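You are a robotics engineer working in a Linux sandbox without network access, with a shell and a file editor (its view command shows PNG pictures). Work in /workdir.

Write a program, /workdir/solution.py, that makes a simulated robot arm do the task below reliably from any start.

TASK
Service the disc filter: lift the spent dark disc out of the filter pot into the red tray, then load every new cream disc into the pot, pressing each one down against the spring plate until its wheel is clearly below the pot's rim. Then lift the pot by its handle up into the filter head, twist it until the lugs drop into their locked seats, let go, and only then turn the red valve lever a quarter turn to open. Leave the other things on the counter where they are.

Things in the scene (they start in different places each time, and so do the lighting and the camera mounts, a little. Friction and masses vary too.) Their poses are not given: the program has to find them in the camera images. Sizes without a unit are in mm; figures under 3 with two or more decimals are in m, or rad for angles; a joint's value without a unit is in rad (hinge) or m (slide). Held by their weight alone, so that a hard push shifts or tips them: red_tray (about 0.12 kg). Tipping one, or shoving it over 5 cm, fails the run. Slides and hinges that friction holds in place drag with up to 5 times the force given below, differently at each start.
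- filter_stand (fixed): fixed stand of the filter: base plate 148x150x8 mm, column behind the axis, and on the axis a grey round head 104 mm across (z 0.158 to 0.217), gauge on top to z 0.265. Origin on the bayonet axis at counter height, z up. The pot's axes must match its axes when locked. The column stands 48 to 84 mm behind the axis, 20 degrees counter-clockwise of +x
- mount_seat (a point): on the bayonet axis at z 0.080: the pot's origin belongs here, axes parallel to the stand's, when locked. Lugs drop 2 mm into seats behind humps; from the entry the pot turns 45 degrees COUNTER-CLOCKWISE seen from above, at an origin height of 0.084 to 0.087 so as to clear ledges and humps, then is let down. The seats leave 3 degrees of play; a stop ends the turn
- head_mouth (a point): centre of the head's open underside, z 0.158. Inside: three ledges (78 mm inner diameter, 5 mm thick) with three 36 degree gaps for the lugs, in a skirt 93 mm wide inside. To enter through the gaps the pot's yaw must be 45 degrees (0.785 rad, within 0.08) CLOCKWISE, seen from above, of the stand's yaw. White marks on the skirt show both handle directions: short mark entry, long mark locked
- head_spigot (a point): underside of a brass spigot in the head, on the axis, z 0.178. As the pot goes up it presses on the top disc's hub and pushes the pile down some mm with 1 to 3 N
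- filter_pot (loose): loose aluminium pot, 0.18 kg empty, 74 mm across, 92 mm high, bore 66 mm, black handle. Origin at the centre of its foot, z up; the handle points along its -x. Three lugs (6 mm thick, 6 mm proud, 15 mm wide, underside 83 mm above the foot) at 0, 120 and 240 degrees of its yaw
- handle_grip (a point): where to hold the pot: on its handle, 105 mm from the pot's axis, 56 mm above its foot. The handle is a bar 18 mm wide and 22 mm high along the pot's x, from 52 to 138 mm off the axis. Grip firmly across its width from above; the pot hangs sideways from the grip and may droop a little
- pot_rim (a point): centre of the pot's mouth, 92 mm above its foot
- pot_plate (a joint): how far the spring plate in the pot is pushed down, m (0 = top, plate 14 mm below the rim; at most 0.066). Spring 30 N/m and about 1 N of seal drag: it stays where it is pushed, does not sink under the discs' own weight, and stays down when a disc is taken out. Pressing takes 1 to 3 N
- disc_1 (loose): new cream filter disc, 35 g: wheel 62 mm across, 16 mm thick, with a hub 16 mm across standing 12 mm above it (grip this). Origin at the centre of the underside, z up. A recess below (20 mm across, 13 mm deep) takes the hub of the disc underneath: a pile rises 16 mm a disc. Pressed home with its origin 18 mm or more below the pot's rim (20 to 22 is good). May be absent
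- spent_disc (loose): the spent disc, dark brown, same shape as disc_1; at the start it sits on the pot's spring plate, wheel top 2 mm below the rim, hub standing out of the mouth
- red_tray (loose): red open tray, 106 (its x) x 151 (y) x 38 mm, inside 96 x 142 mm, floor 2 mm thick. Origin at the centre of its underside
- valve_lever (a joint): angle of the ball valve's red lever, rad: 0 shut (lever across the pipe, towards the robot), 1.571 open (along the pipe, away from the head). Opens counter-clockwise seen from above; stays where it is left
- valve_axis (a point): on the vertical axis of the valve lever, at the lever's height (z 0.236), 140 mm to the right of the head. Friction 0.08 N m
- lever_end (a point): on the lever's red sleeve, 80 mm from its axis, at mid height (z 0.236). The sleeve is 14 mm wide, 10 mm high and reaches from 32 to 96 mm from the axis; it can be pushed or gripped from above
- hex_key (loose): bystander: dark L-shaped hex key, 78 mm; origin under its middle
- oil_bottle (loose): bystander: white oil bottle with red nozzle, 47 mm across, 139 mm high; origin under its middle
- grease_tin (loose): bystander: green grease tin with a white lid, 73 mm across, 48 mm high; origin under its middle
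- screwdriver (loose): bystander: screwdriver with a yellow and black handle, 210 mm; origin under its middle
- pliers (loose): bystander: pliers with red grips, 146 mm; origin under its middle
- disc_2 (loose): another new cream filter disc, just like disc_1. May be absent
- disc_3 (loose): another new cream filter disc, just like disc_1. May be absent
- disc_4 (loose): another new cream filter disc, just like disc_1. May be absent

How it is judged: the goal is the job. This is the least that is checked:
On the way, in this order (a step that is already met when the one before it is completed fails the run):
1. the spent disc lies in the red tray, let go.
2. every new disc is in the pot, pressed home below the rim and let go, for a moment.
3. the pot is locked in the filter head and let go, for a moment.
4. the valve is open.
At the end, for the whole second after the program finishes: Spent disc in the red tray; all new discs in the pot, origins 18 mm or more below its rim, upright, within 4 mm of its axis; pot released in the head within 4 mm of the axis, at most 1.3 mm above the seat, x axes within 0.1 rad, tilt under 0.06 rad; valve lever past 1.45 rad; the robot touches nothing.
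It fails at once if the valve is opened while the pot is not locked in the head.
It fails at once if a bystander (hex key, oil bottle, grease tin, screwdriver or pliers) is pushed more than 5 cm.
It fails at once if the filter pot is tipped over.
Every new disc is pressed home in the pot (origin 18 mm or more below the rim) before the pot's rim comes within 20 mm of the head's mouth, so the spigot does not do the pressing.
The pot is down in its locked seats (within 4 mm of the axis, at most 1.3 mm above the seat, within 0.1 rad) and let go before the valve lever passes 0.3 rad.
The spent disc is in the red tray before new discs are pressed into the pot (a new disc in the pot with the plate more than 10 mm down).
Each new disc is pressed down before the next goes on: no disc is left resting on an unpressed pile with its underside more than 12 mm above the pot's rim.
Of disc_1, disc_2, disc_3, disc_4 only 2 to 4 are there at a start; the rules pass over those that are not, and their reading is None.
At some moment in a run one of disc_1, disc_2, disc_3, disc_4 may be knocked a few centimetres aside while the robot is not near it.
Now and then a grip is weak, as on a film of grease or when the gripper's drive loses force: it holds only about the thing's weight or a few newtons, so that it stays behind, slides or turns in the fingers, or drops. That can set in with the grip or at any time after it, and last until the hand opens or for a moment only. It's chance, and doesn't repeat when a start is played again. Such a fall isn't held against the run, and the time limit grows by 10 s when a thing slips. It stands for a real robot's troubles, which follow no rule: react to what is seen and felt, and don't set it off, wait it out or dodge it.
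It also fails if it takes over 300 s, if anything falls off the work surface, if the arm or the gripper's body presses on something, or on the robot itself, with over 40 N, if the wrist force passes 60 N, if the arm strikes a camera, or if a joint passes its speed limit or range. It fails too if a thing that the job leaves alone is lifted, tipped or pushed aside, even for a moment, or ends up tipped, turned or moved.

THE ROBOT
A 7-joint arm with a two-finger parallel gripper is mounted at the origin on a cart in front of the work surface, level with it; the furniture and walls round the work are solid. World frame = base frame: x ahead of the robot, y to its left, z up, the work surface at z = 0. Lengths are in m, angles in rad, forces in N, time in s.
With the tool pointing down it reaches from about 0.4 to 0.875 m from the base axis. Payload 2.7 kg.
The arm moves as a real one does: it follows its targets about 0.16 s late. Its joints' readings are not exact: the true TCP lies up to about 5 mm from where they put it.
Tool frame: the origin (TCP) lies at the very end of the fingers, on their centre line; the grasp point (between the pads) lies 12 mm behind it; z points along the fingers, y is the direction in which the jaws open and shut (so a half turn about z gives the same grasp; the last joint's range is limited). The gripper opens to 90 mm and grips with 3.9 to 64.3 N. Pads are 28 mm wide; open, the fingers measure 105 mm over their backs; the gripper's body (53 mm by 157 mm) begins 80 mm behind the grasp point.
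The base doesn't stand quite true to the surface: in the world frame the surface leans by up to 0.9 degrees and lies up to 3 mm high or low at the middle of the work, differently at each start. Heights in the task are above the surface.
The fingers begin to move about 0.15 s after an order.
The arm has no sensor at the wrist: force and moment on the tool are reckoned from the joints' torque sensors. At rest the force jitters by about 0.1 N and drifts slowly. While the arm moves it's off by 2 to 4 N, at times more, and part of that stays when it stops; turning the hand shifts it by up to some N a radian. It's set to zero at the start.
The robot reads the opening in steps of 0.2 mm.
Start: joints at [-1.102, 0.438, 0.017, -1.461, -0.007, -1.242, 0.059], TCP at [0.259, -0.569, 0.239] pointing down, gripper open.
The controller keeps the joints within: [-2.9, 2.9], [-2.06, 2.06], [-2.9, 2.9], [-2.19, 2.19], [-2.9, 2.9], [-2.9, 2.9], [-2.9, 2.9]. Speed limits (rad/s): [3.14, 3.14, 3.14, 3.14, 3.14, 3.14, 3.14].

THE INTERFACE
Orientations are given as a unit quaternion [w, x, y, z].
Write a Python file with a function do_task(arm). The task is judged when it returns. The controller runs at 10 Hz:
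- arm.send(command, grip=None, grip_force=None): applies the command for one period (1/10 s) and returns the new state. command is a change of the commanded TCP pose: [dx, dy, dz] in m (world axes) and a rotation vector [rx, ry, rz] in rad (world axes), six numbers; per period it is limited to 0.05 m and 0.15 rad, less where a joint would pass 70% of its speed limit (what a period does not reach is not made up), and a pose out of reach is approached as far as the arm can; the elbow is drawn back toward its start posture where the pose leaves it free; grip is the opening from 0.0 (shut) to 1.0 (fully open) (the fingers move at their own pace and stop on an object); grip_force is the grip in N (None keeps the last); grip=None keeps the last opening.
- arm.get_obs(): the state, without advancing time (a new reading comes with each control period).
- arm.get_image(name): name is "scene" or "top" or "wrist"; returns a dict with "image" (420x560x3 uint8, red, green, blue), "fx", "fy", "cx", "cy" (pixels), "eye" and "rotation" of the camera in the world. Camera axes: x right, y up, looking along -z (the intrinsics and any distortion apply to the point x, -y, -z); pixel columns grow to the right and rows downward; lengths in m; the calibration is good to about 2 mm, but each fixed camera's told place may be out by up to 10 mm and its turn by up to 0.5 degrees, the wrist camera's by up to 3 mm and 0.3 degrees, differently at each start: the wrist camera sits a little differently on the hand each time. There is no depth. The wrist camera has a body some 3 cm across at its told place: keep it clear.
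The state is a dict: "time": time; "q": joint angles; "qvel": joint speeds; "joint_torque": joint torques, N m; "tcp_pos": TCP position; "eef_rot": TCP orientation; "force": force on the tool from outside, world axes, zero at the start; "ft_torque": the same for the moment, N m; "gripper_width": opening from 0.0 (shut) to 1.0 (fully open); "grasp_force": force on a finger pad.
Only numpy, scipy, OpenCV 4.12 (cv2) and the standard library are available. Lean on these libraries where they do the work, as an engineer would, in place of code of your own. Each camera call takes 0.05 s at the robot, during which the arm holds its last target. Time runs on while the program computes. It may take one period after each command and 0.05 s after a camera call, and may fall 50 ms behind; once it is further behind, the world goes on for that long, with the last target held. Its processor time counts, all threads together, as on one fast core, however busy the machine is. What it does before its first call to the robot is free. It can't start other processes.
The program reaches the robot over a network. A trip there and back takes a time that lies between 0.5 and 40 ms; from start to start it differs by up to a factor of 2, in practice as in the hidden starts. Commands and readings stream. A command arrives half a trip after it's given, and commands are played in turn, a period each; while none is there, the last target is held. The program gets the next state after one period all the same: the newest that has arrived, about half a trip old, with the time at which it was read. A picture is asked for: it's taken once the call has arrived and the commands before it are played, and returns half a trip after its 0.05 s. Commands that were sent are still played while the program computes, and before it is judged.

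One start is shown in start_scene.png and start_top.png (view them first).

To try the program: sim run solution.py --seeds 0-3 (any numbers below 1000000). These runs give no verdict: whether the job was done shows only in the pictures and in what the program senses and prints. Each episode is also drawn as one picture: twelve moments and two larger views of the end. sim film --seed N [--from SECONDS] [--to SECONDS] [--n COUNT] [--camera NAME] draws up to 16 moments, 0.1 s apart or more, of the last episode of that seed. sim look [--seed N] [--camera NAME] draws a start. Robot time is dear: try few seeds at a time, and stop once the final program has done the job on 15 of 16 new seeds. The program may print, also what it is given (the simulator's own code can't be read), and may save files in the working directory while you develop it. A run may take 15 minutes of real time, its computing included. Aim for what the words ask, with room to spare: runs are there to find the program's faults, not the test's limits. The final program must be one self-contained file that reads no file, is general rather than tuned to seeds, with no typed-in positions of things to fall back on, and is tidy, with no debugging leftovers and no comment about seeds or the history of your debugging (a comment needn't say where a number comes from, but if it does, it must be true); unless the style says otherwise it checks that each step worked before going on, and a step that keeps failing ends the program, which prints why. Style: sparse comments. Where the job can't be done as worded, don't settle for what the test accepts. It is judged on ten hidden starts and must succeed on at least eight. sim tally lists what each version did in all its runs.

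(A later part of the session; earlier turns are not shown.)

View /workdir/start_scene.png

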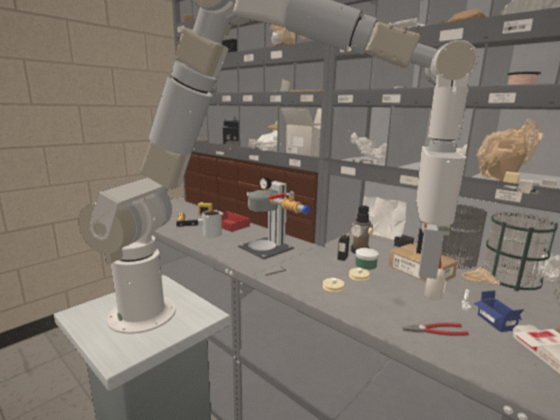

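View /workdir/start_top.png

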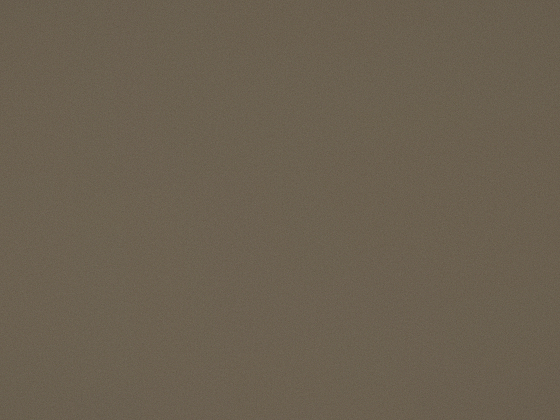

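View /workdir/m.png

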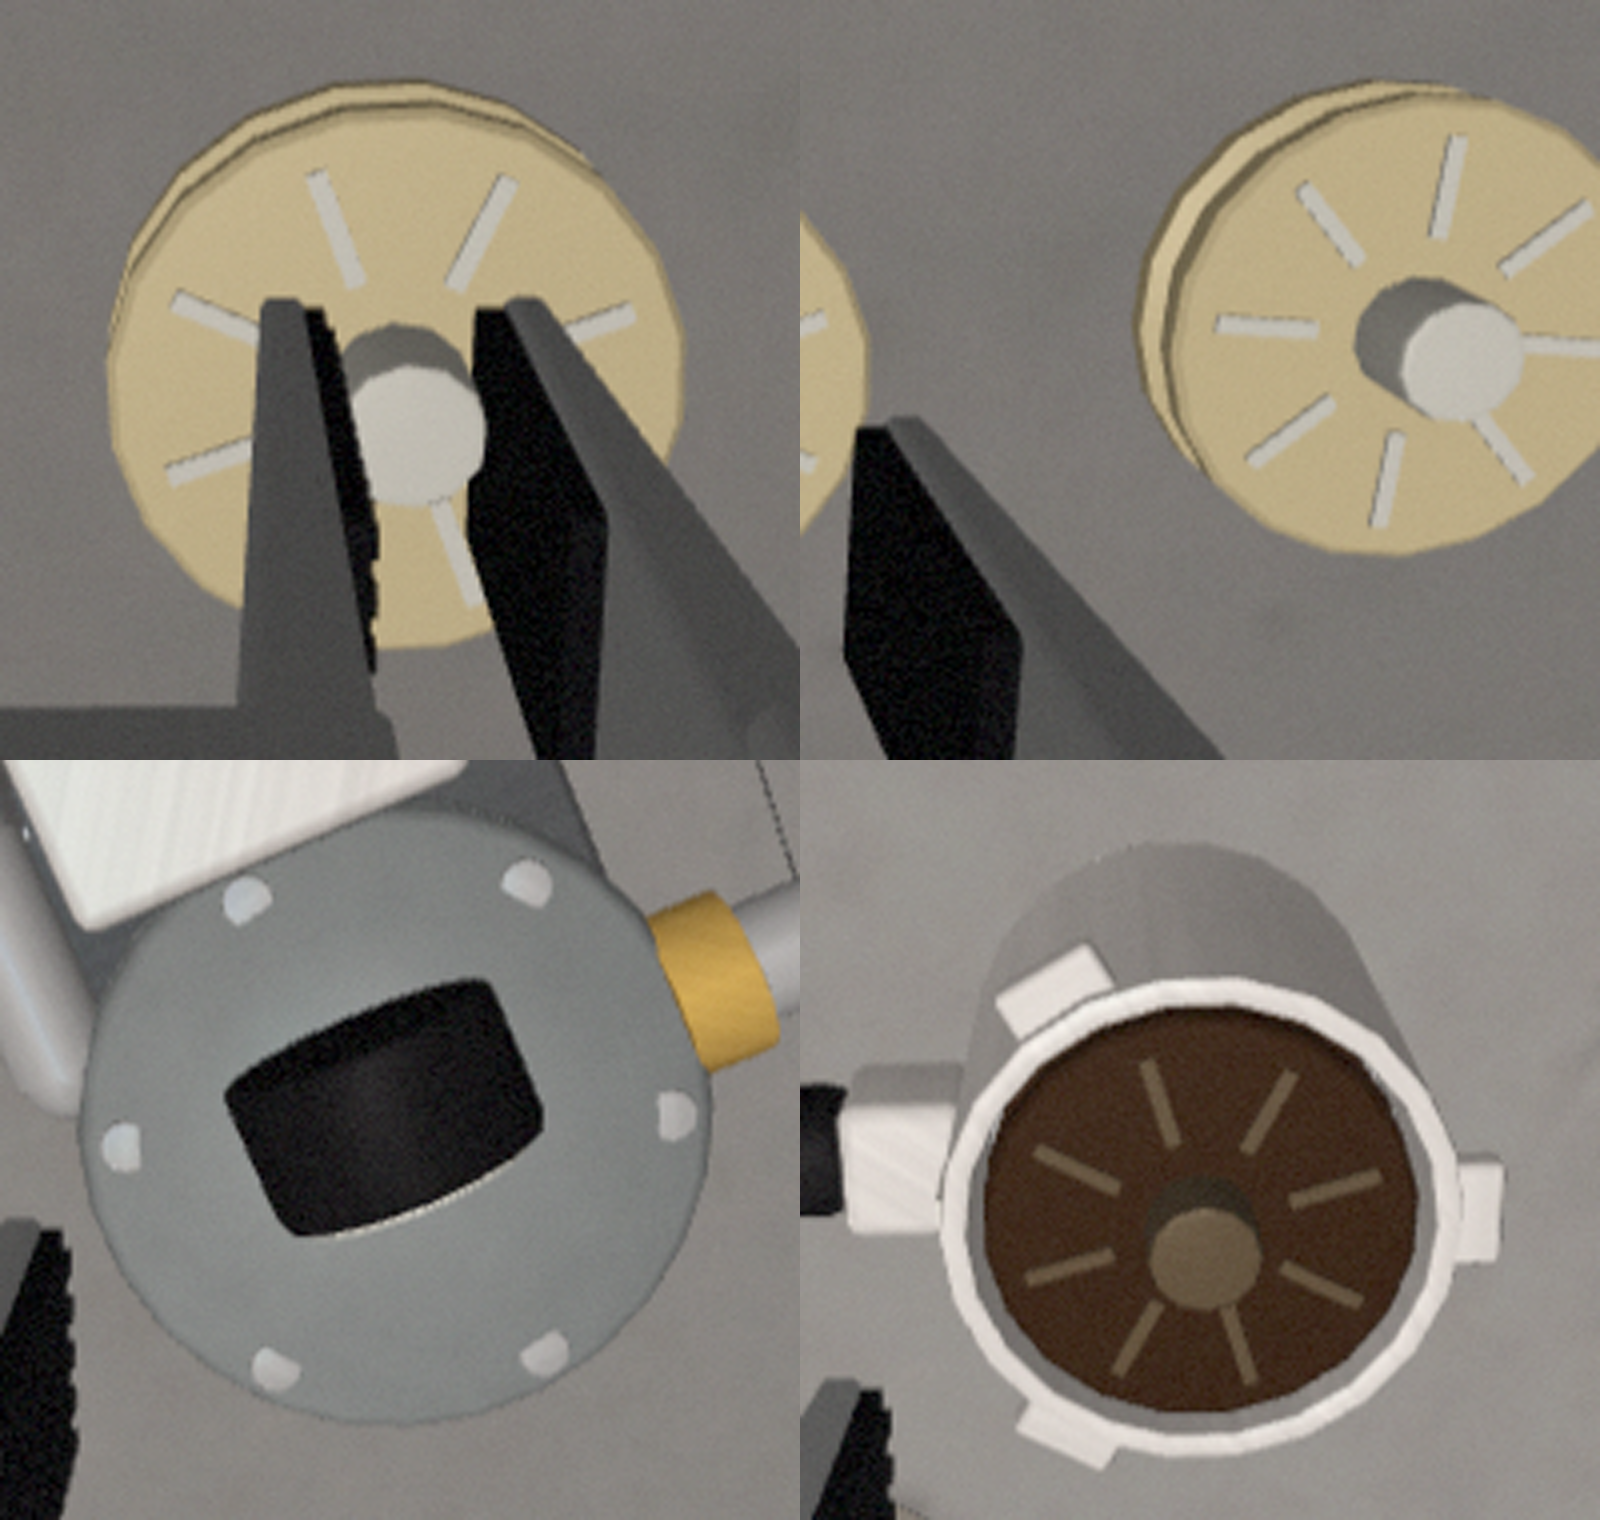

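```bash
cd /workdir; cat > dev/ba.py <<'E'
import sys;sys.path.insert(0,'dev')
from lib import *
import cv2
from scipy.optimize import least_squares
from scipy.ndimage import gaussian_filter1d
from mont import mont
OFF=np.array([[0,0,.2588],[0,0,0],[0,.0707,.4994],[0,0,0],[0,-.0598,.4342],[0,0,0],[0,-.0438,0],[0,0,.3316]])
def fk(q):
    R=np.eye(3);p=OFF[0].copy();sg=[1,1,1,-1,1,-1,1]
    off=[[0,0,0],[0,.0707,.4994],[0,0,0],[0,-.0598,.4342],[0,0,0],[0,-.0438,0],[0,0,.3316]]
    for i,ax in enumerate('zyzyzyz'):
        a=q[i]*sg[i];c,s=np.cos(a),np.sin(a)
        R=R@(np.array([[c,-s,0],[s,c,0],[0,0,1]]) if ax=='z' else np.array([[c,0,s],[0,1,0],[-s,0,c]]));p=p+R@off[i]
    return p,R@np.diag([-1,-1,1.])
ims=pickle.load(open('dev/p1.pkl','rb'))[1][1:]+pickle.load(open('dev/p2.pkl','rb'))[1]
vs=[V(*i) for i in ims]
for v in vs:
    p,R=fk(v.o['q']);v.mt=R.T@(v.eye-p);v.mR=R.T@v.R;v.F=v.img.astype(np.float32)
def setcam(v,c):
    p,R=fk(v.o['q']+np.r_[0,c[6:11],0]);v.eye=p+R@(v.mt+c[:3]);v.R=R@v.mR@Rot.from_rotvec(c[3:6]).as_matrix()
def arc(c,r,a,col,sg=1):
    n=np.c_[np.cos(a),np.sin(a),0*a];return np.c_[np.array(c)+r*n,n*sg,np.tile(col,(len(a),1))]
def seg(a,b,n,col):
    a,b=np.array(a),np.array(b);t=(b-a)/np.linalg.norm(b-a)
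    return np.c_[np.linspace(a,b,n),np.tile([t[1],-t[0],0],(n,1)),np.tile(col,(n,1))]
G=[1/3]*3
def full(n):return np.arange(n)*2*np.pi/n
def stand(d):
    M=[]
    for k in range(6):
        a=d[0]+k*np.pi/3;M.append(arc([d[1]*np.cos(a),d[1]*np.sin(a),.212],d[2],a+np.linspace(-1.9,1.9,12),[1,0,0]))
    for x,y in((d[3],d[5]),(d[3],d[6]),(d[4],d[6])):
        M.append(arc([x,y,d[7]],d[8],full(12),G))
    x0,x1,y0,y1,z=d[9:14]
    M+=[seg([x0,y1-.005,z],[x0,y0+.005,z],10,G),seg([x0+.005,y0,z],[x1-.005,y0,z],10,G),seg([x1,y0+.005,z],[x1,y1-.005,z],10,G),seg([x1-.005,y1,z],[x0+.005,y1,z],10,G)]
    M.append(arc([d[14],d[15],d[16]],d[17],full(40),[-1,0,1]) )
    M+=[seg([-.09,d[18],d[20]],[-.038,d[18],d[20]],12,[1,-1,0]),seg([-.038,d[19],d[20]],[-.09,d[19],d[20]],12,[1,-1,0])]
    return np.vstack(M)
def pot(d):
    a=np.concatenate([k*2*np.pi/3+np.linspace(.28,2*np.pi/3-.28,22) for k in range(3)]);a=a[abs(a-np.pi)>.3]
    M=[arc([0,0,.092],d[0],a,G),arc([0,0,.092],d[1],full(60),G,-1)]
    for k in range(3):
        L=np.vstack([seg([d[2],-.005,d[4]],[d[2],.005,d[4]],5,G),seg([.039,-d[3],d[4]],[.0415,-d[3],d[4]],3,G),seg([.0415,d[3],d[4]],[.039,d[3],d[4]],3,G)])
        R=Rot.from_euler('z',k*2*np.pi/3).as_matrix();M.append(np.c_[L[:,:3]@R.T,L[:,3:6]@R.T,L[:,6:]])
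    M+=[seg([-.06,-d[5],d[6]],[-.13,-d[5],d[6]],15,[-1/3]*3),seg([-.13,d[5],d[6]],[-.06,d[5],d[6]],15,[-1/3]*3)]
    M[-1][:,3:6]*=-1;M[-2][:,3:6]*=-1
    return np.vstack(M)
def disc(d): return np.vstack([arc([0,0,.028],d[0],full(24),[0,0,1]),arc([0,0,d[2]],d[1],full(48),[1,0,0])])
def place(M,x):
    R=Rot.from_rotvec([x[3],x[4],0]).as_matrix()@Rot.from_euler('z',x[5]).as_matrix();return np.c_[M[:,:3]@R.T+x[:3],M[:,3:6]@R.T,M[:,6:]]
def edges(v,W,reach):
    uv=v.proj(W[:,:3]);t=v.proj(W[:,:3]+1e-4*np.cross([0,0,1],W[:,3:6]))-uv;n=np.c_[-t[:,1],t[:,0]];n/=np.linalg.norm(n,axis=1)[:,None]
    s=np.arange(-reach-2,reach+2.01,.5);g=(uv[:,None]+s[None,:,None]*n[:,None]).astype(np.float32)
    pr=np.einsum('nsc,nc->ns',cv2.remap(v.F,g[...,0],g[...,1],cv2.INTER_LINEAR),W[:,6:])
    d=-gaussian_filter1d(pr,1.2,axis=1,order=1)*2;k=d[:,4:-4].argmax(1)+4;i=np.arange(len(k))
    a,b,c=d[i,k-1],d[i,k],d[i,k+1];off=s[k]+.25*(a-c)/(a-2*b+c-1e-9)
    ok=(b>4)&(b>=a)&(b>=c)&(uv[:,0]>5)&(uv[:,0]<555)&(uv[:,1]>5)&(uv[:,1]<370)&((uv[:,1]<252)|((uv[:,0]>228)&(uv[:,0]<430))|(v.o['gripper_width']<.5))
    return uv+off[:,None]*n,n,ok
if __name__=='__main__':
  objs=dict(stand=[stand,np.r_[.528,.077,.002,0,0,.03],np.r_[.1+0,.046,.0038,-.056,.072,.064,-.064,.009,.005,.048,.084,-.028,.028,.236,0,0,.2,.052,-.147,-.133,.24],[2,7,8]+list(range(14,22))],
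   pot=[pot,np.r_[.444,.350,.005,0,0,-1.05],np.r_[.037,.033,.043,.0075,.089,.009,.058],[3,4,5]+list(range(22,30))],
   disc=[disc,np.r_[.4157,-.2476,.001,0,0,0],np.r_[.0076,.0305,.016],[1,9,10,11]])
  x0=np.concatenate([np.zeros(11)]+[np.r_[o[1],o[2]] for o in objs.values()])
  sig=np.concatenate([[.002]*3,[.003]*3,[float(sys.argv[1])]*5]+[np.r_[[.1]*3,.01,.01,.1,[.1 if (k=='stand' and j==0) else .005 for j in range(len(o[2]))]] for k,o in objs.items()])
  def unpack(x):
    i=11;out={}
    for k,o in objs.items():
        n=len(o[2]);out[k]=(x[i:i+6],x[i+6:i+6+n]);i+=6+n
    return out
  x=x0.copy()
  for reach in (7,5,3,2,2):
    for v in vs:setcam(v,x)
    obs=[]
    for k,(p,d) in unpack(x).items():
        W=place(objs[k][0](d),p)
        for j in objs[k][3]:obs.append((k,j,*edges(vs[j],W,reach)))
    def f(x):
        for v in vs:setcam(v,x)
        Ws={k:place(objs[k][0](d),p) for k,(p,d) in unpack(x).items()}
        return np.concatenate([((vs[j].proj(Ws[k][:,:3])-uv)*n).sum(1)[ok] for k,j,uv,n,ok in obs]+[(x-x0)/sig*.5])
    r=least_squares(f,x,loss='cauchy',f_scale=.25*reach,x_scale=sig,max_nfev=15);x=r.x;print(reach,np.median(abs(r.fun)))
  print('cam',x[:3]*1e3,x[3:6]*1e3,'joints',x[6:11]*1e3)
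  for k,(p,d) in unpack(x).items():print(k,p*1e3,d*1e3)
  f(x);out=[]
  for k,j,uv,n,ok in obs:
    p,d=unpack(x)[k];W=place(objs[k][0](d),p);u=vs[j].proj(W[:,:3]);e=((u-uv)*n).sum(1);g=ok&(abs(e)<1)
    sh=np.linalg.lstsq(np.c_[n[g]],e[g],rcond=None)[0];print(k,j,g.sum(),sh.round(2),e[g].std().round(2))
    if j in (8,15,19,18,22,27,10,11,25):
        im=cv2.resize(vs[j].img[:,:,::-1],None,fx=2,fy=2)
        for a,b in zip(u,g):cv2.circle(im,tuple(int(t) for t in a*2+.5+.5),1,(0,255,0) if b else (0,0,255),-1)
        out.append(im[60:760,300:1100])
  mont(out)
E
sed -i 's/np.r_\[.1+0,/np.r_[.13,/' dev/ba.py; time python3 dev/ba.py 0.003
```

View /workdir/m.png

```text
7 0.3601972696744371
5 0.20623004707710696
3 0.14694666067354617
2 0.1337137501020088
2 0.13201712256076634
cam [ 1.3871 -0.6411  0.878 ] [0.451  2.9553 4.1656] joints [ 2.3771 -2.2556 -0.1517  1.9435  4.3781]
stand [527.8898  77.801    1.9838   7.7722  -3.33    48.4924] [ 174.4185   43.0252    3.8145  -50.7871   74.1578   64.1158  -63.857    13.3848    5.8409   48.571    83.6775  -29.5524   29.5798  237.2041    0.1495
    3.1616  207.8765   51.8695 -151.9767 -133.8078  234.232 ]
pot [  446.5831   351.8087     5.4472     6.5474     2.0041 -1053.5125] [36.4067 32.9195 42.6265  7.4253 88.5306  9.515  58.8415]
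disc [ 417.2185 -247.9909    1.6886  -15.8897   63.6361  -28.4911] [ 7.2863 31.712   7.4131]
stand 2 126 [ 0.03 -0.07] 0.22
stand 7 135 [-0.  0.] 0.19
stand 8 133 [0.04 0.03] 0.26
stand 14 137 [0.01 0.05] 0.22
stand 15 141 [-0.01  0.05] 0.22
stand 16 146 [0.03 0.02] 0.19
stand 17 148 [-0.04  0.02] 0.22
stand 18 148 [ 0.02 -0.01] 0.19
stand 19 131 [-0.02 -0.07] 0.2
stand 20 149 [0.03 0.02] 0.21
stand 21 144 [-0.05 -0.07] 0.23
pot 3 158 [-0.02  0.  ] 0.24
pot 4 149 [-0.01  0.03] 0.24
pot 5 147 [ 0.01 -0.01] 0.24
pot 22 146 [-0.02 -0.02] 0.27
pot 23 173 [-0.04  0.05] 0.26
pot 24 174 [ 0.02 -0.02] 0.23
pot 25 170 [-0.02 -0.04] 0.2
pot 26 151 [-0.01  0.04] 0.23
pot 27 171 [-0.01 -0.02] 0.29
pot 28 154 [0.02 0.02] 0.24
pot 29 168 [-0.02 -0.02] 0.24
disc 1 63 [0.05 0.  ] 0.37
disc 9 60 [-0.03  0.15] 0.37
disc 10 60 [-0.   -0.17] 0.38
disc 11 44 [-0.03  0.1 ] 0.34

real	0m11.883s
user	0m31.918s
sys	0m0.148s
```

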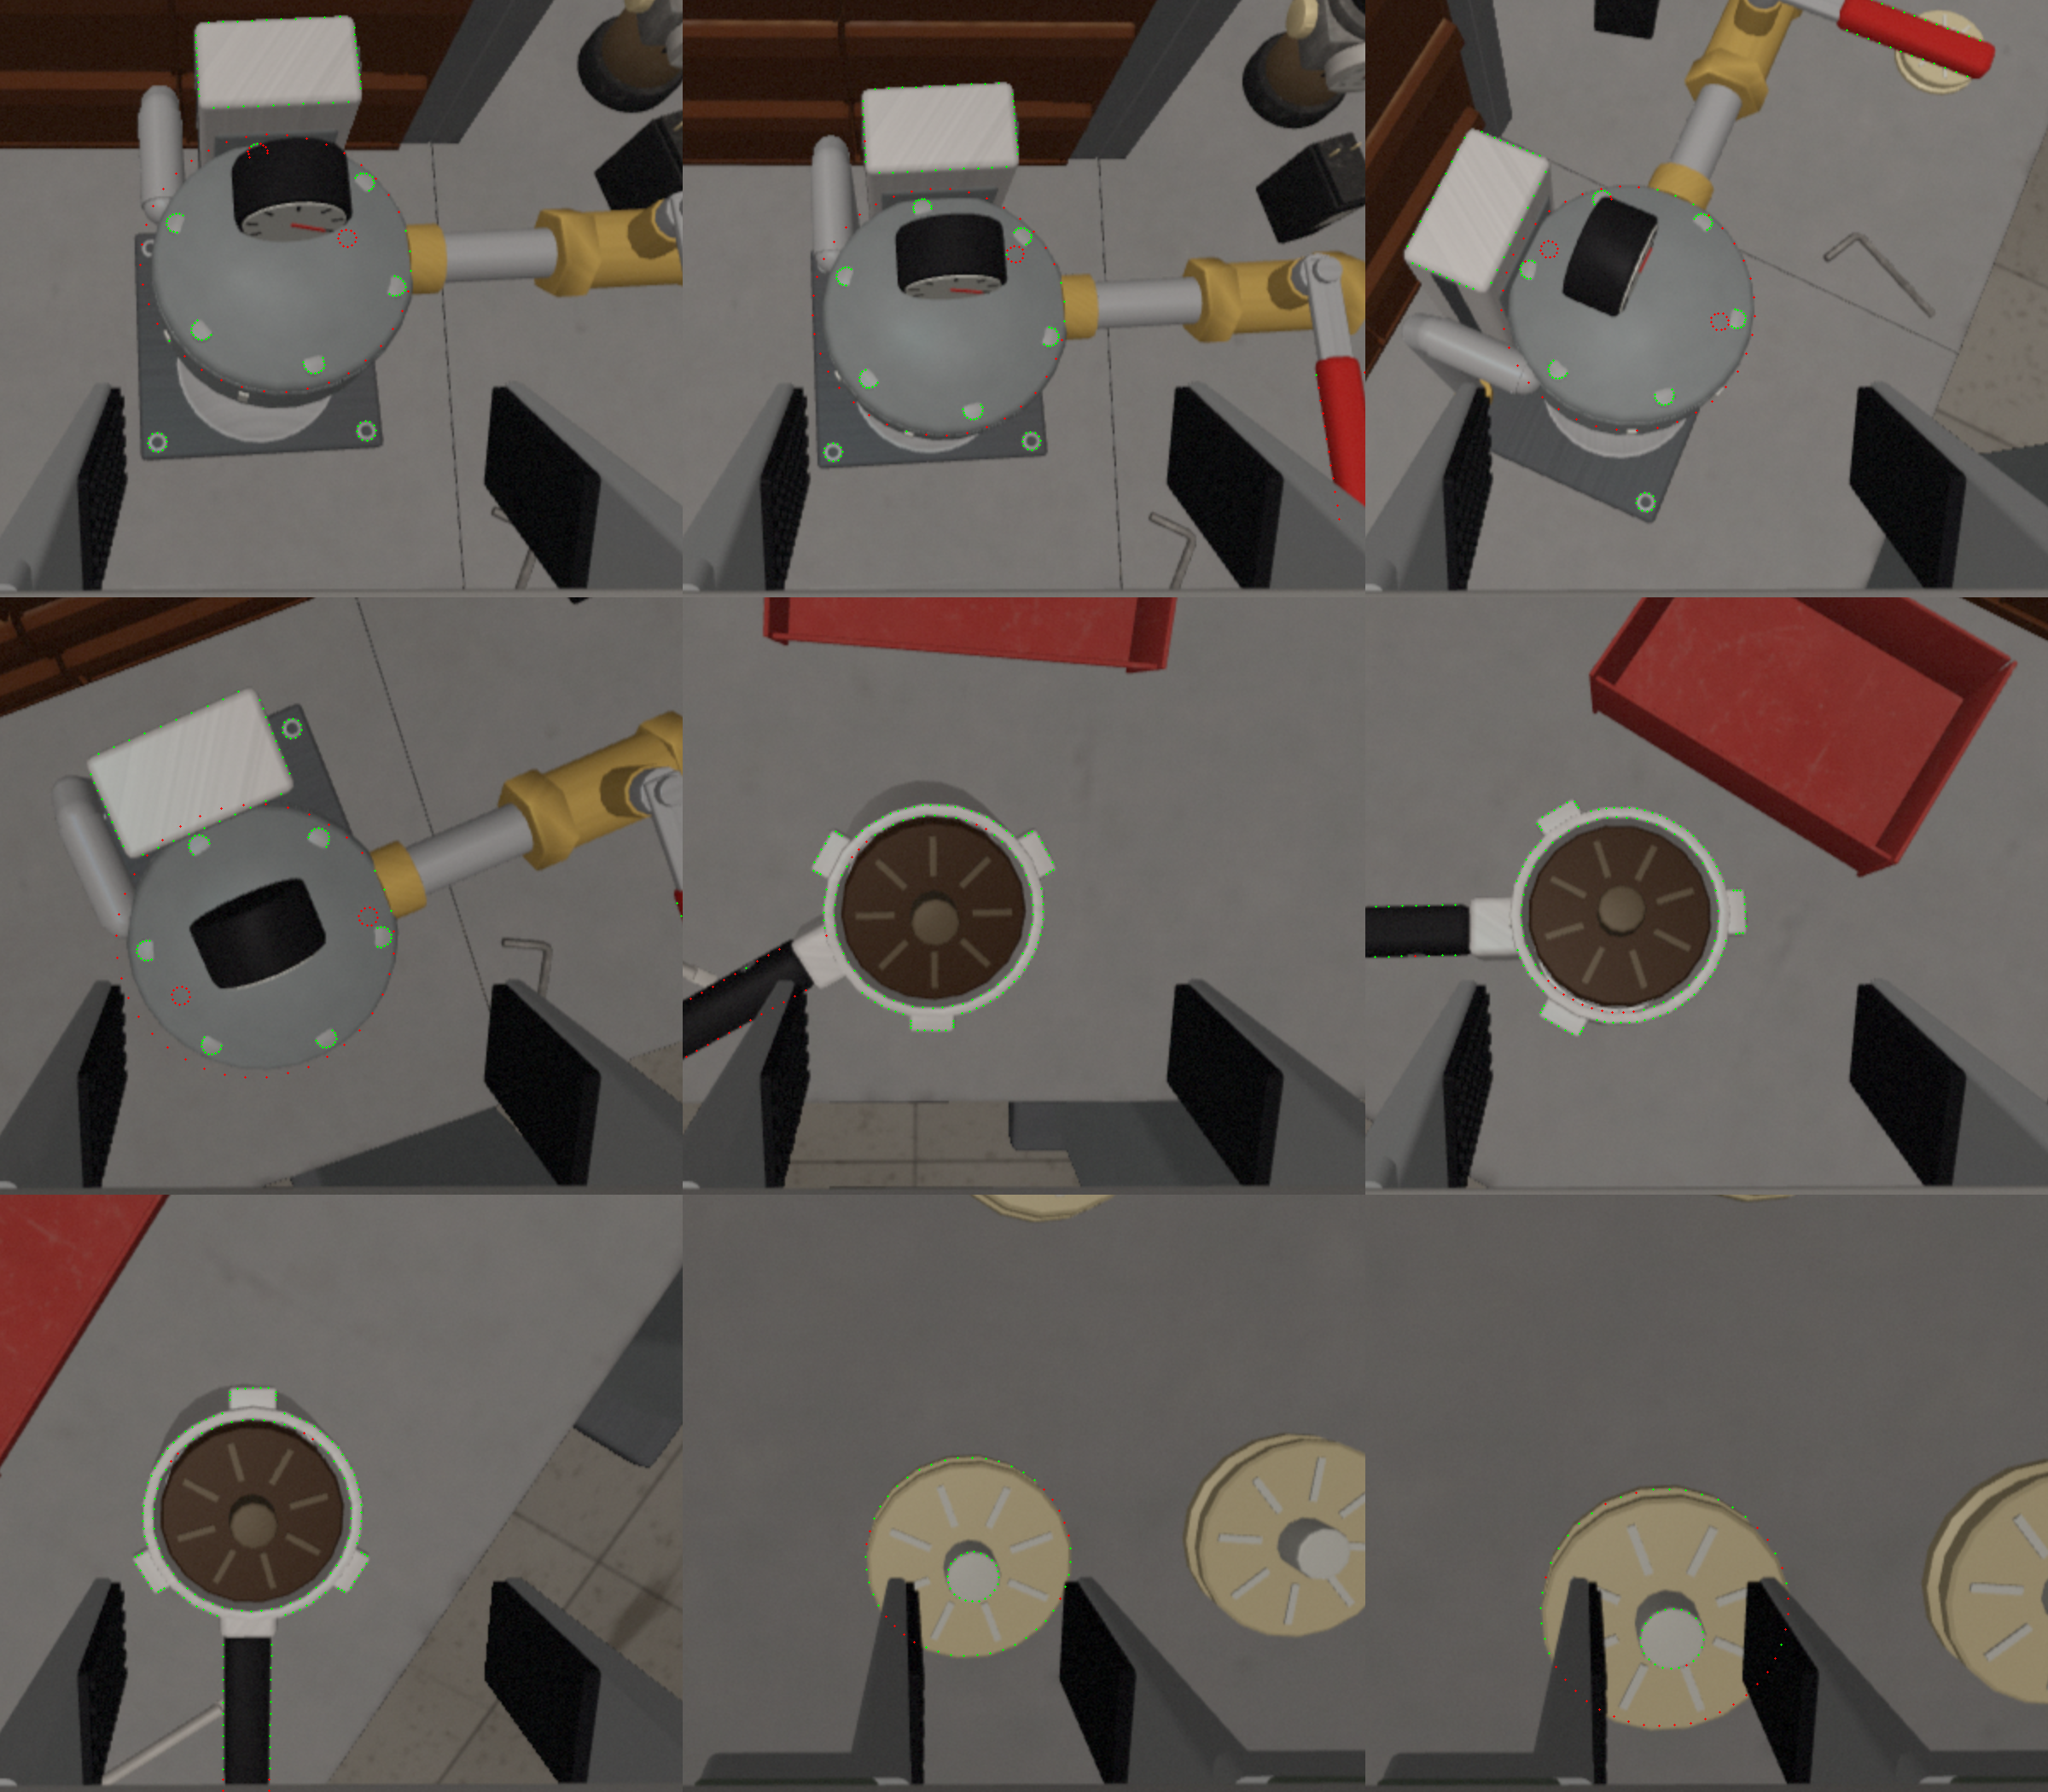

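```bash
cd /workdir; cat > dev/ba2.py <<'E'
import sys;sys.path.insert(0,'dev')
from ba import *
c=np.r_[1.3871,-0.6411,0.878,0.451,2.9553,4.1656,2.3771,-2.2556,-0.1517,1.9435,4.3781]*1e-3
for v in vs:setcam(v,c)
S=np.r_[527.8898,77.801,1.9838,7.7722,-3.33,48.4924]*1e-3
RS=Rot.from_rotvec([S[3],S[4],0]).as_matrix()@Rot.from_euler('z',S[5]).as_matrix()
def run(name,model,d,views,pose,reaches=(4,3,2,2),sig=.004):
    d0=np.array(d,float);d=d0.copy()
    for reach in reaches:
        obs=[(j,*edges(vs[j],place(model(d,vs[j]),pose),reach)) for j in views]
        f=lambda d:np.concatenate([((vs[j].proj(place(model(d,vs[j]),pose)[:,:3])-uv)*n).sum(1)[ok] for j,uv,n,ok in obs]+[(d-d0)/sig*.3])
        r=least_squares(f,d,loss='cauchy',f_scale=.25*reach,x_scale=1e-3);d=r.x
    print(name,d*1e3,len(r.fun),(abs(r.fun)<.6).sum(),np.median(abs(r.fun)).round(2))
D=[-1/3]*3
sv=[0,1,2,3,6,7,8]+list(range(14,22))
run('plate sides',lambda d,v:np.vstack([seg([-.055,-d[0],d[1]],[.07,-d[0],d[1]],30,D),seg([.04,d[0],d[1]],[-.055,d[0],d[1]],30,D)]),[.075,.01],[2,7,8,14,15,16,17,19,20],S)
run('skirt',lambda d,v:arc([0,0,d[1]],d[0],np.linspace(2.2,3.8,30),D),[.052,.16],[8,15,18],S)
for n,o in dict(long=[(8,(292.5,262.5))],short=[(8,(248,227))]).items():
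    for z in (.165,.175):
        p=RS.T@(vs[8].bp(o[0][1],z)-S[:3]);print(n,np.degrees(np.arctan2(p[1],p[0])),np.hypot(*p[:2]))
def bar(d,v,pose,x0,x1,yc,col):
    R=Rot.from_rotvec([pose[3],pose[4],0]).as_matrix()@Rot.from_euler('z',pose[5]).as_matrix();e=R.T@(v.eye-pose[:3])-[0,yc,d[3]]
    n=np.array([e[2],-e[1]])/np.hypot(e[1],e[2]);s=np.sign(n)*(d[:2]-d[2])+d[2]*n
    return np.vstack([seg([x0,yc-s[0],d[3]-s[1]],[x1,yc-s[0],d[3]-s[1]],20,col),seg([x1,yc+s[0],d[3]+s[1]],[x0,yc+s[0],d[3]+s[1]],20,col)])
run('lever',lambda d,v:bar(d,v,S,-.09,-.038,d[4],[1,-1,0]),[.007,.005,.003,.238,-.14],[1,2,14,15,16,17,18,19],S)
P=np.r_[446.5831,351.8087,5.4472,6.5474,2.0041,-1053.5125]*1e-3
pv=[3,4,5]+list(range(22,30))
run('handle',lambda d,v:bar(d,v,P,-.13,-.06,d[4],D),[.009,.011,.006,.056,0],pv,P)
run('hend',lambda d,v:seg([d[0],.005,d[1]],[d[0],-.005,d[1]],8,D),[-.138,.063],pv,P)
run('root',lambda d,v:np.vstack([seg([d[0],.005,d[1]],[d[0],-.005,d[1]],8,G),seg([-.05,-d[2],d[3]],[-.043,-d[2],d[3]],5,G),seg([-.043,d[2],d[3]],[-.05,d[2],d[3]],5,G)]),[-.052,.067,.010,.067],pv,P)
run('spenthub',lambda d,v:arc(d[:3],d[3],full(24),G),[0,0,.102,.0075],pv,P)
def disc2(d,v):
    a=full(48);e=v.eye-d[:3];near=np.cos(a)*e[0]+np.sin(a)*e[1]>.031
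    w=arc(d[:3],d[4],a,[1,0,-1]);w[:,2]+=np.where(near,d[5],d[6])
    return np.vstack([arc(d[:3]+[0,0,.028],d[3],full(24),[0,0,1]),w])
run('disc',disc2,[.4172,-.248,.0017,.0073,.031,.001,.015],[0,1,9,10,11],np.zeros(6))
o=vs[11].o;print('touch',o['tcp_pos'],fk(o['q']+np.r_[0,c[6:],0])[0])
E
python3 dev/ba2.py; for s in $(seq 4 27); do sim look --seed $s --camera wrist; sim look --seed $s --camera scene; done >/dev/null
python3 -c "
import cv2,numpy as np,sys
sys.path.insert(0,'dev')
from mont import mont
W=[cv2.imread(f'pics/look_{i}.png') for i in range(13,61,2)];S=[cv2.imread(f'pics/look_{i}.png') for i in range(14,61,2)]
mont([cv2.resize(w,None,fx=.5,fy=.5) for w in W],'m.png',6)
mont([cv2.resize(s[160:320,150:480],None,fx=1.5,fy=1.5) for s in S],'m2.png',4)
for w in W:
  w=w[:,:,::-1].astype(float);ref=np.median(w[390:,150:450].reshape(-1,3),0);n=w/ref
  m=(n[...,0]>1.2*n[...,2])&(n[...,1]>1.1*n[...,2]);m[:250]=0;m[:,130:]=0
  print(ref,np.median(n[150:220,:60].reshape(-1,3),0).round(2),np.median(n[m],0).round(2),np.median(n[n[...,0]>2*n[...,1]+.2],0).round(2))
"
```

View /workdir/m.png

View /workdir/m2.png

```text
plate sides [75.2152  6.3896] 306 282 0.11
skirt [ 51.9655 161.5776] 69 62 0.14
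long 160.4302853368897 0.04976452880240585
long 160.45914028456073 0.051215523053791345
short 111.37515175632309 0.05141867887173742
short 113.86950690679285 0.05182747908272962
lever [   6.5874    5.1475    3.449   237.5663 -140.0175] 127 127 0.08
handle [ 8.9897  7.7292  2.5733 56.4596  0.0546] 305 294 0.08
hend [-137.5035   63.4052] 42 42 0.11
root [-53.6904  66.3053  10.409   65.7758] 183 183 0.09
spenthub [  0.0338  -0.0617 101.6056   7.3802] 268 261 0.2
disc [ 418.3812 -247.6628    0.109     7.4203   30.7837    3.2756   15.4655] 288 285 0.14
touch [ 0.4158 -0.248   0.0178] [ 0.4159 -0.2491  0.0169]
[85. 81. 76.] [1.47 1.56 1.71] [1.32 1.28 1.05] [1.67 0.65 0.64]
[85. 80. 74.] [1.45 1.58 1.8 ] [1.57 1.51 1.22] [1.68 0.68 0.69]
[88. 85. 83.] [1.4  1.44 1.53] [2.26 2.18 1.84] [1.57 0.59 0.58]
[75. 72. 69.] [1.53 1.6  1.71] [1.75 1.74 1.41] [1.76 0.67 0.64]
[84. 77. 69.] [1.42 1.6  1.83] [1.77 1.7  1.39] [1.61 0.65 0.64]
[87. 83. 80.] [1.39 1.47 1.59] [1.49 1.45 1.18] [1.57 0.69 0.74]
[95. 88. 80.] [1.22 1.31 1.32] [1.84 1.78 1.48] [1.35 0.51 0.49]
[86. 81. 77.] [1.47 1.51 1.53] [2.23 2.16 1.83] [1.58 0.59 0.57]
[76. 74. 71.] [1.46 1.5  1.61] [2.25 2.14 1.78] [1.64 0.59 0.58]
[87. 84. 81.] [1.36 1.4  1.51] [2.17 2.08 1.74] [1.52 0.62 0.62]
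[78. 73. 68.] [1.47 1.55 1.6 ] [2.22 2.14 1.78] [1.63 0.68 0.68]
[90. 85. 81.] [1.28 1.34 1.46] [nan nan nan] [1.46 0.61 0.62]
[84. 80. 75.] [1.37 1.44 1.57] [2.23 2.21 1.85] [1.54 0.59 0.59]
[92. 85. 75.] [1.28 1.42 1.57] [1.6  1.56 1.27] [1.47 0.58 0.56]
[77. 71. 66.] [1.56 1.66 1.68] [2.3  2.24 1.83] [1.7  0.63 0.59]
[89. 85. 81.] [1.4  1.49 1.6 ] [2.24 2.14 1.79] [1.57 0.62 0.59]
[127. 122. 116.] [0.91 0.9  0.91] [1.32 1.26 1.03] [1.06 0.42 0.4 ]
[101.  98.  94.] [1.2  1.24 1.33] [1.29 1.26 1.01] [1.36 0.52 0.5 ]
[82. 77. 72.] [1.4  1.51 1.68] [1.62 1.58 1.28] [1.61 0.62 0.62]
[86. 80. 71.] [1.56 1.56 1.61] [1.69 1.6  1.34] [1.7  0.65 0.62]
[84. 81. 78.] [1.44 1.49 1.59] [1.39 1.35 1.09] [1.65 0.63 0.62]
[98. 92. 86.] [1.1  1.18 1.33] [1.37 1.3  1.06] [1.27 0.47 0.47]
[83. 80. 78.] [1.37 1.42 1.5 ] [1.1  1.04 0.82] [1.58 0.59 0.56]
[104. 100.  97.] [1.22 1.28 1.31] [1.87 1.79 1.48] [1.37 0.53 0.49]
numpy/_core/fromnumeric.py:3860: RuntimeWarning: Mean of empty slice.
  return _methods._mean(a, axis=axis, dtype=dtype,
numpy/_core/_methods.py:136: RuntimeWarning: invalid value encountered in divide
  ret = um.true_divide(
```

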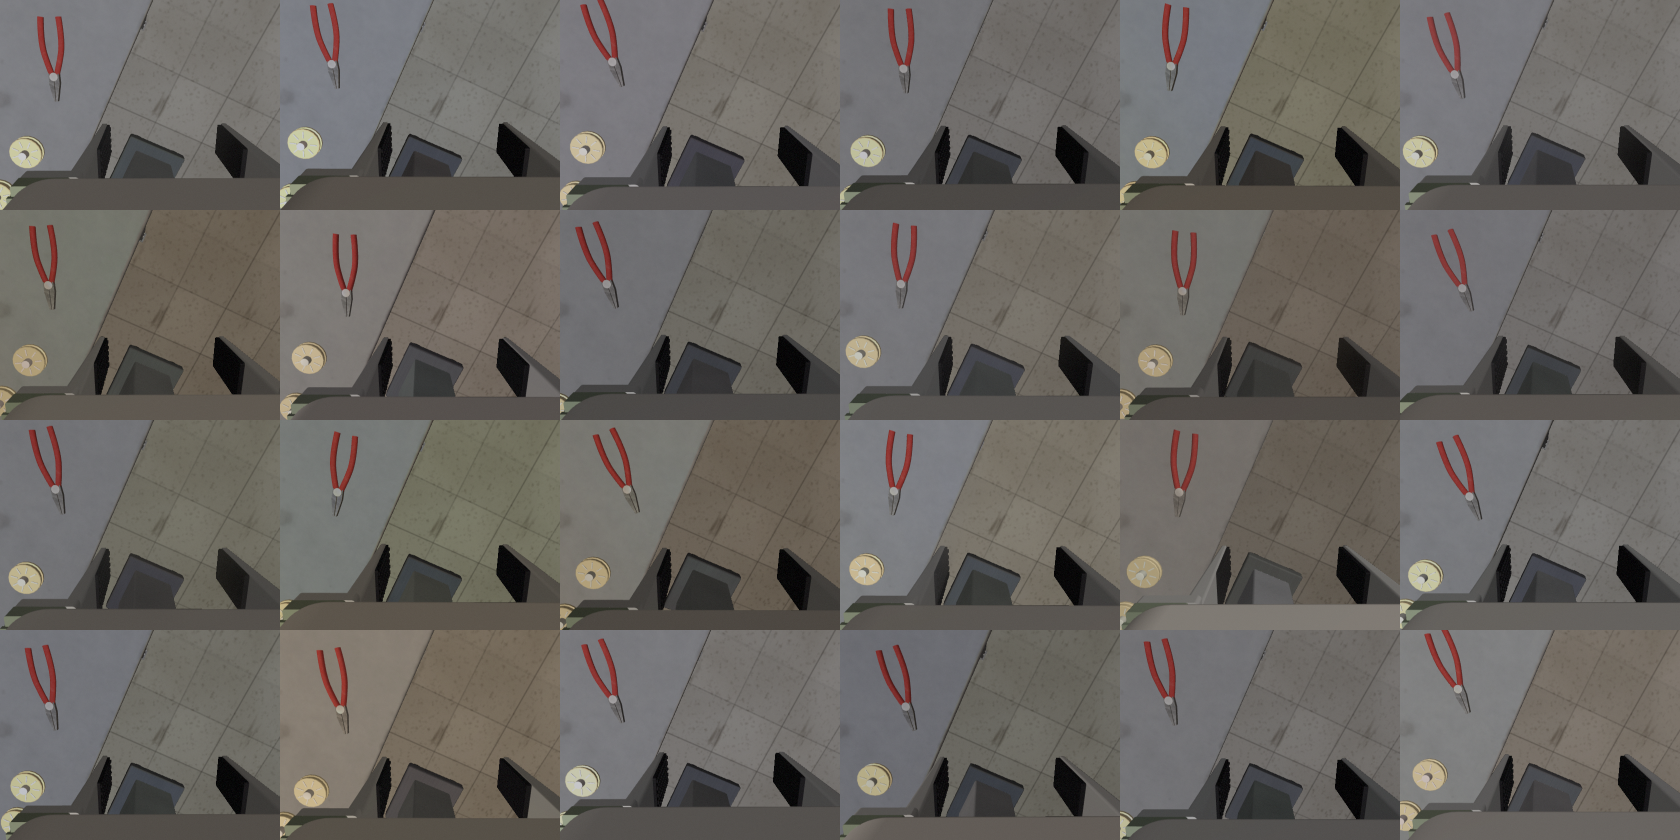

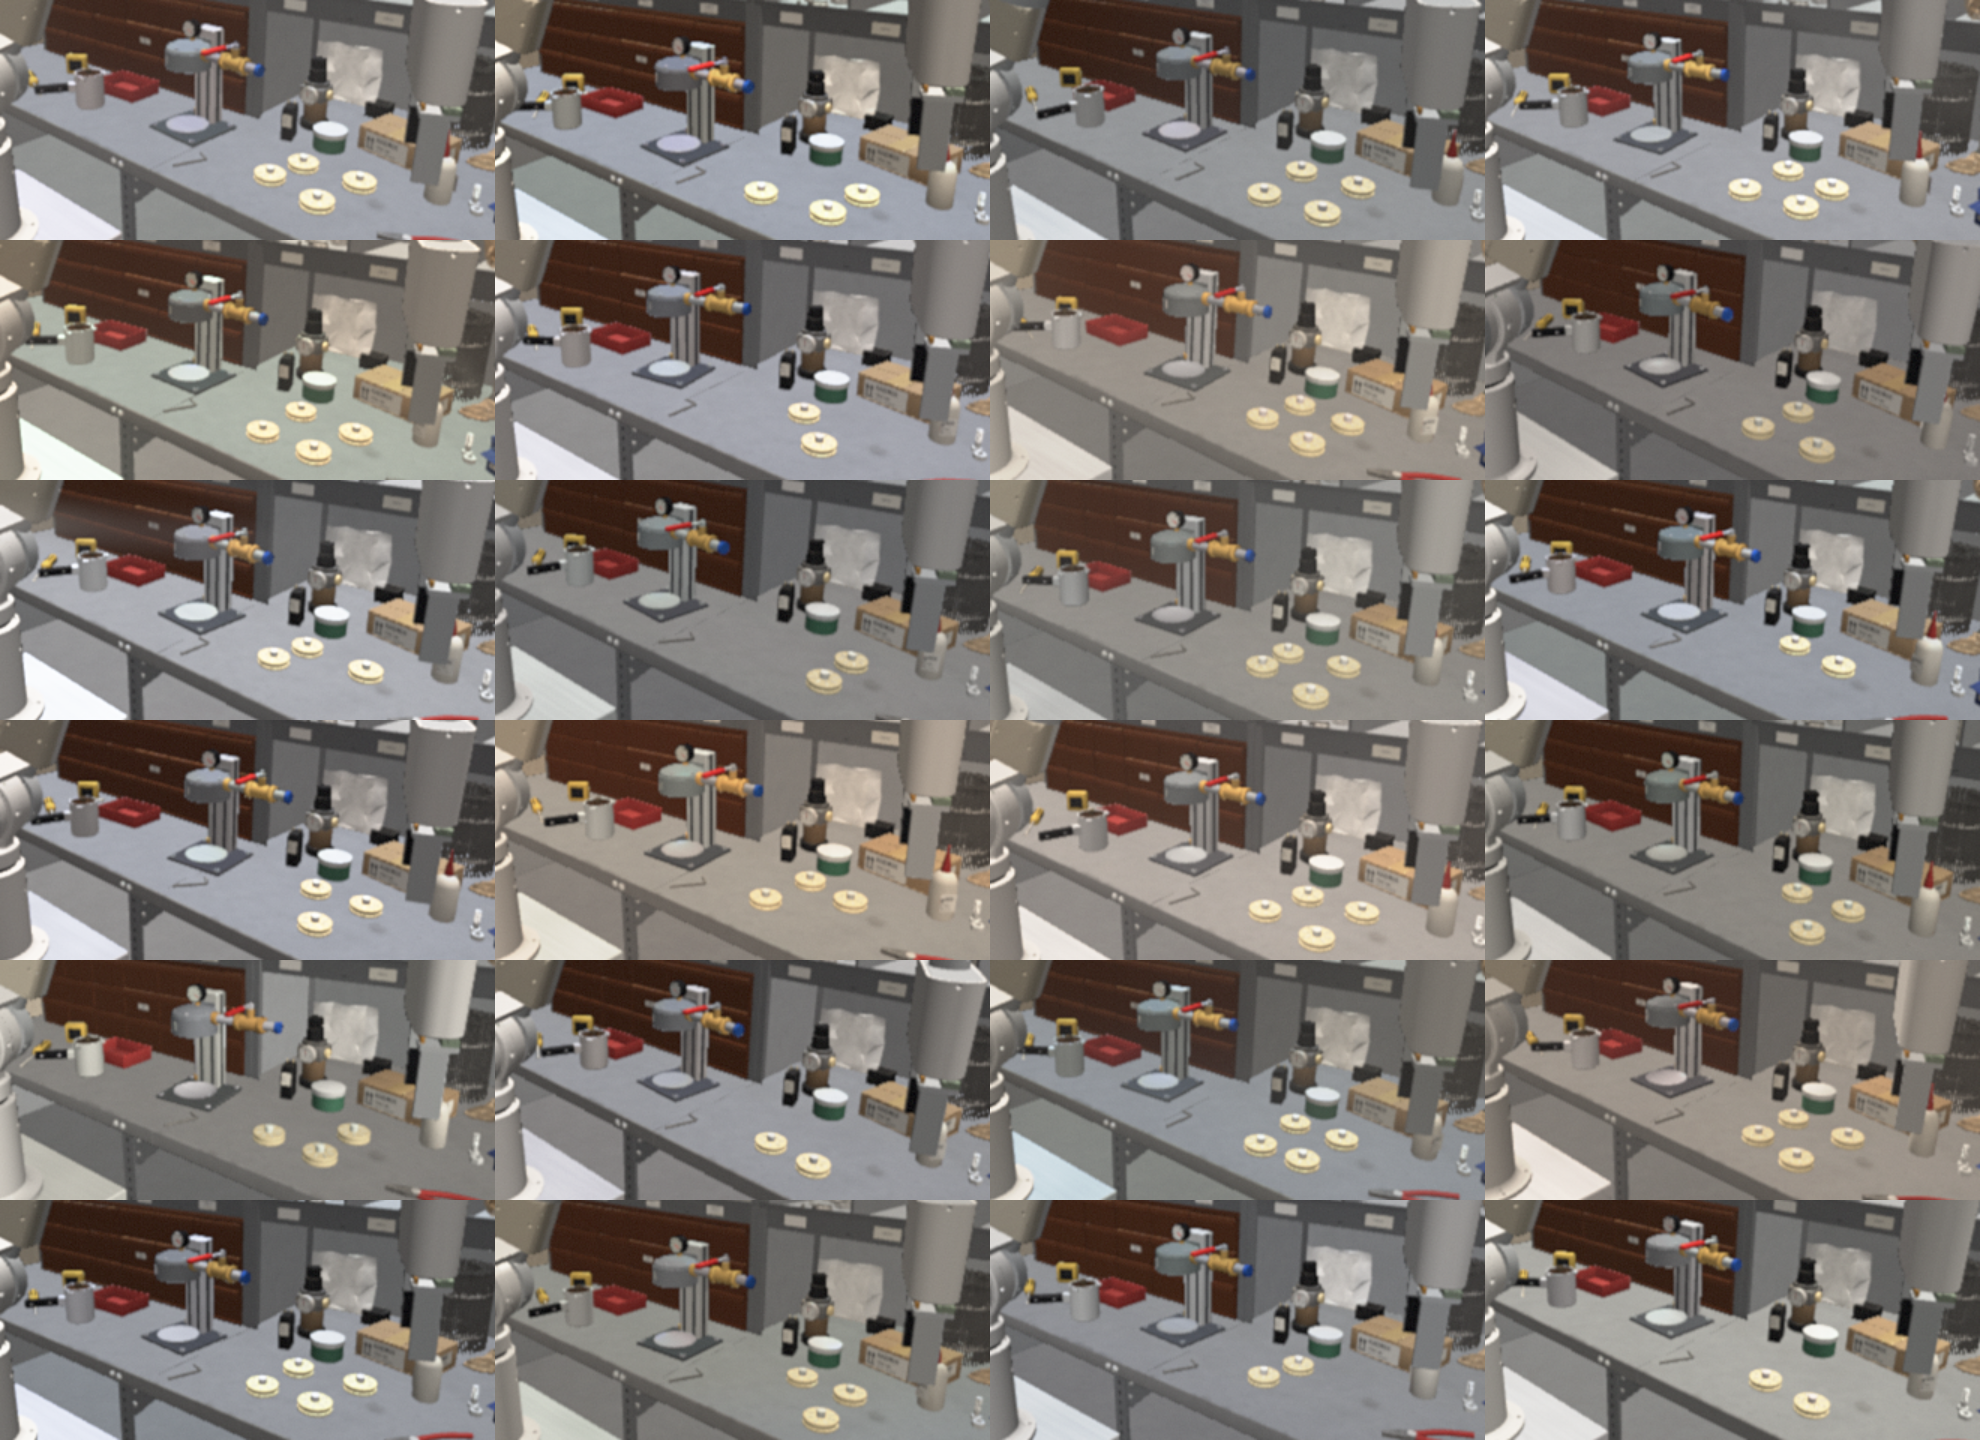

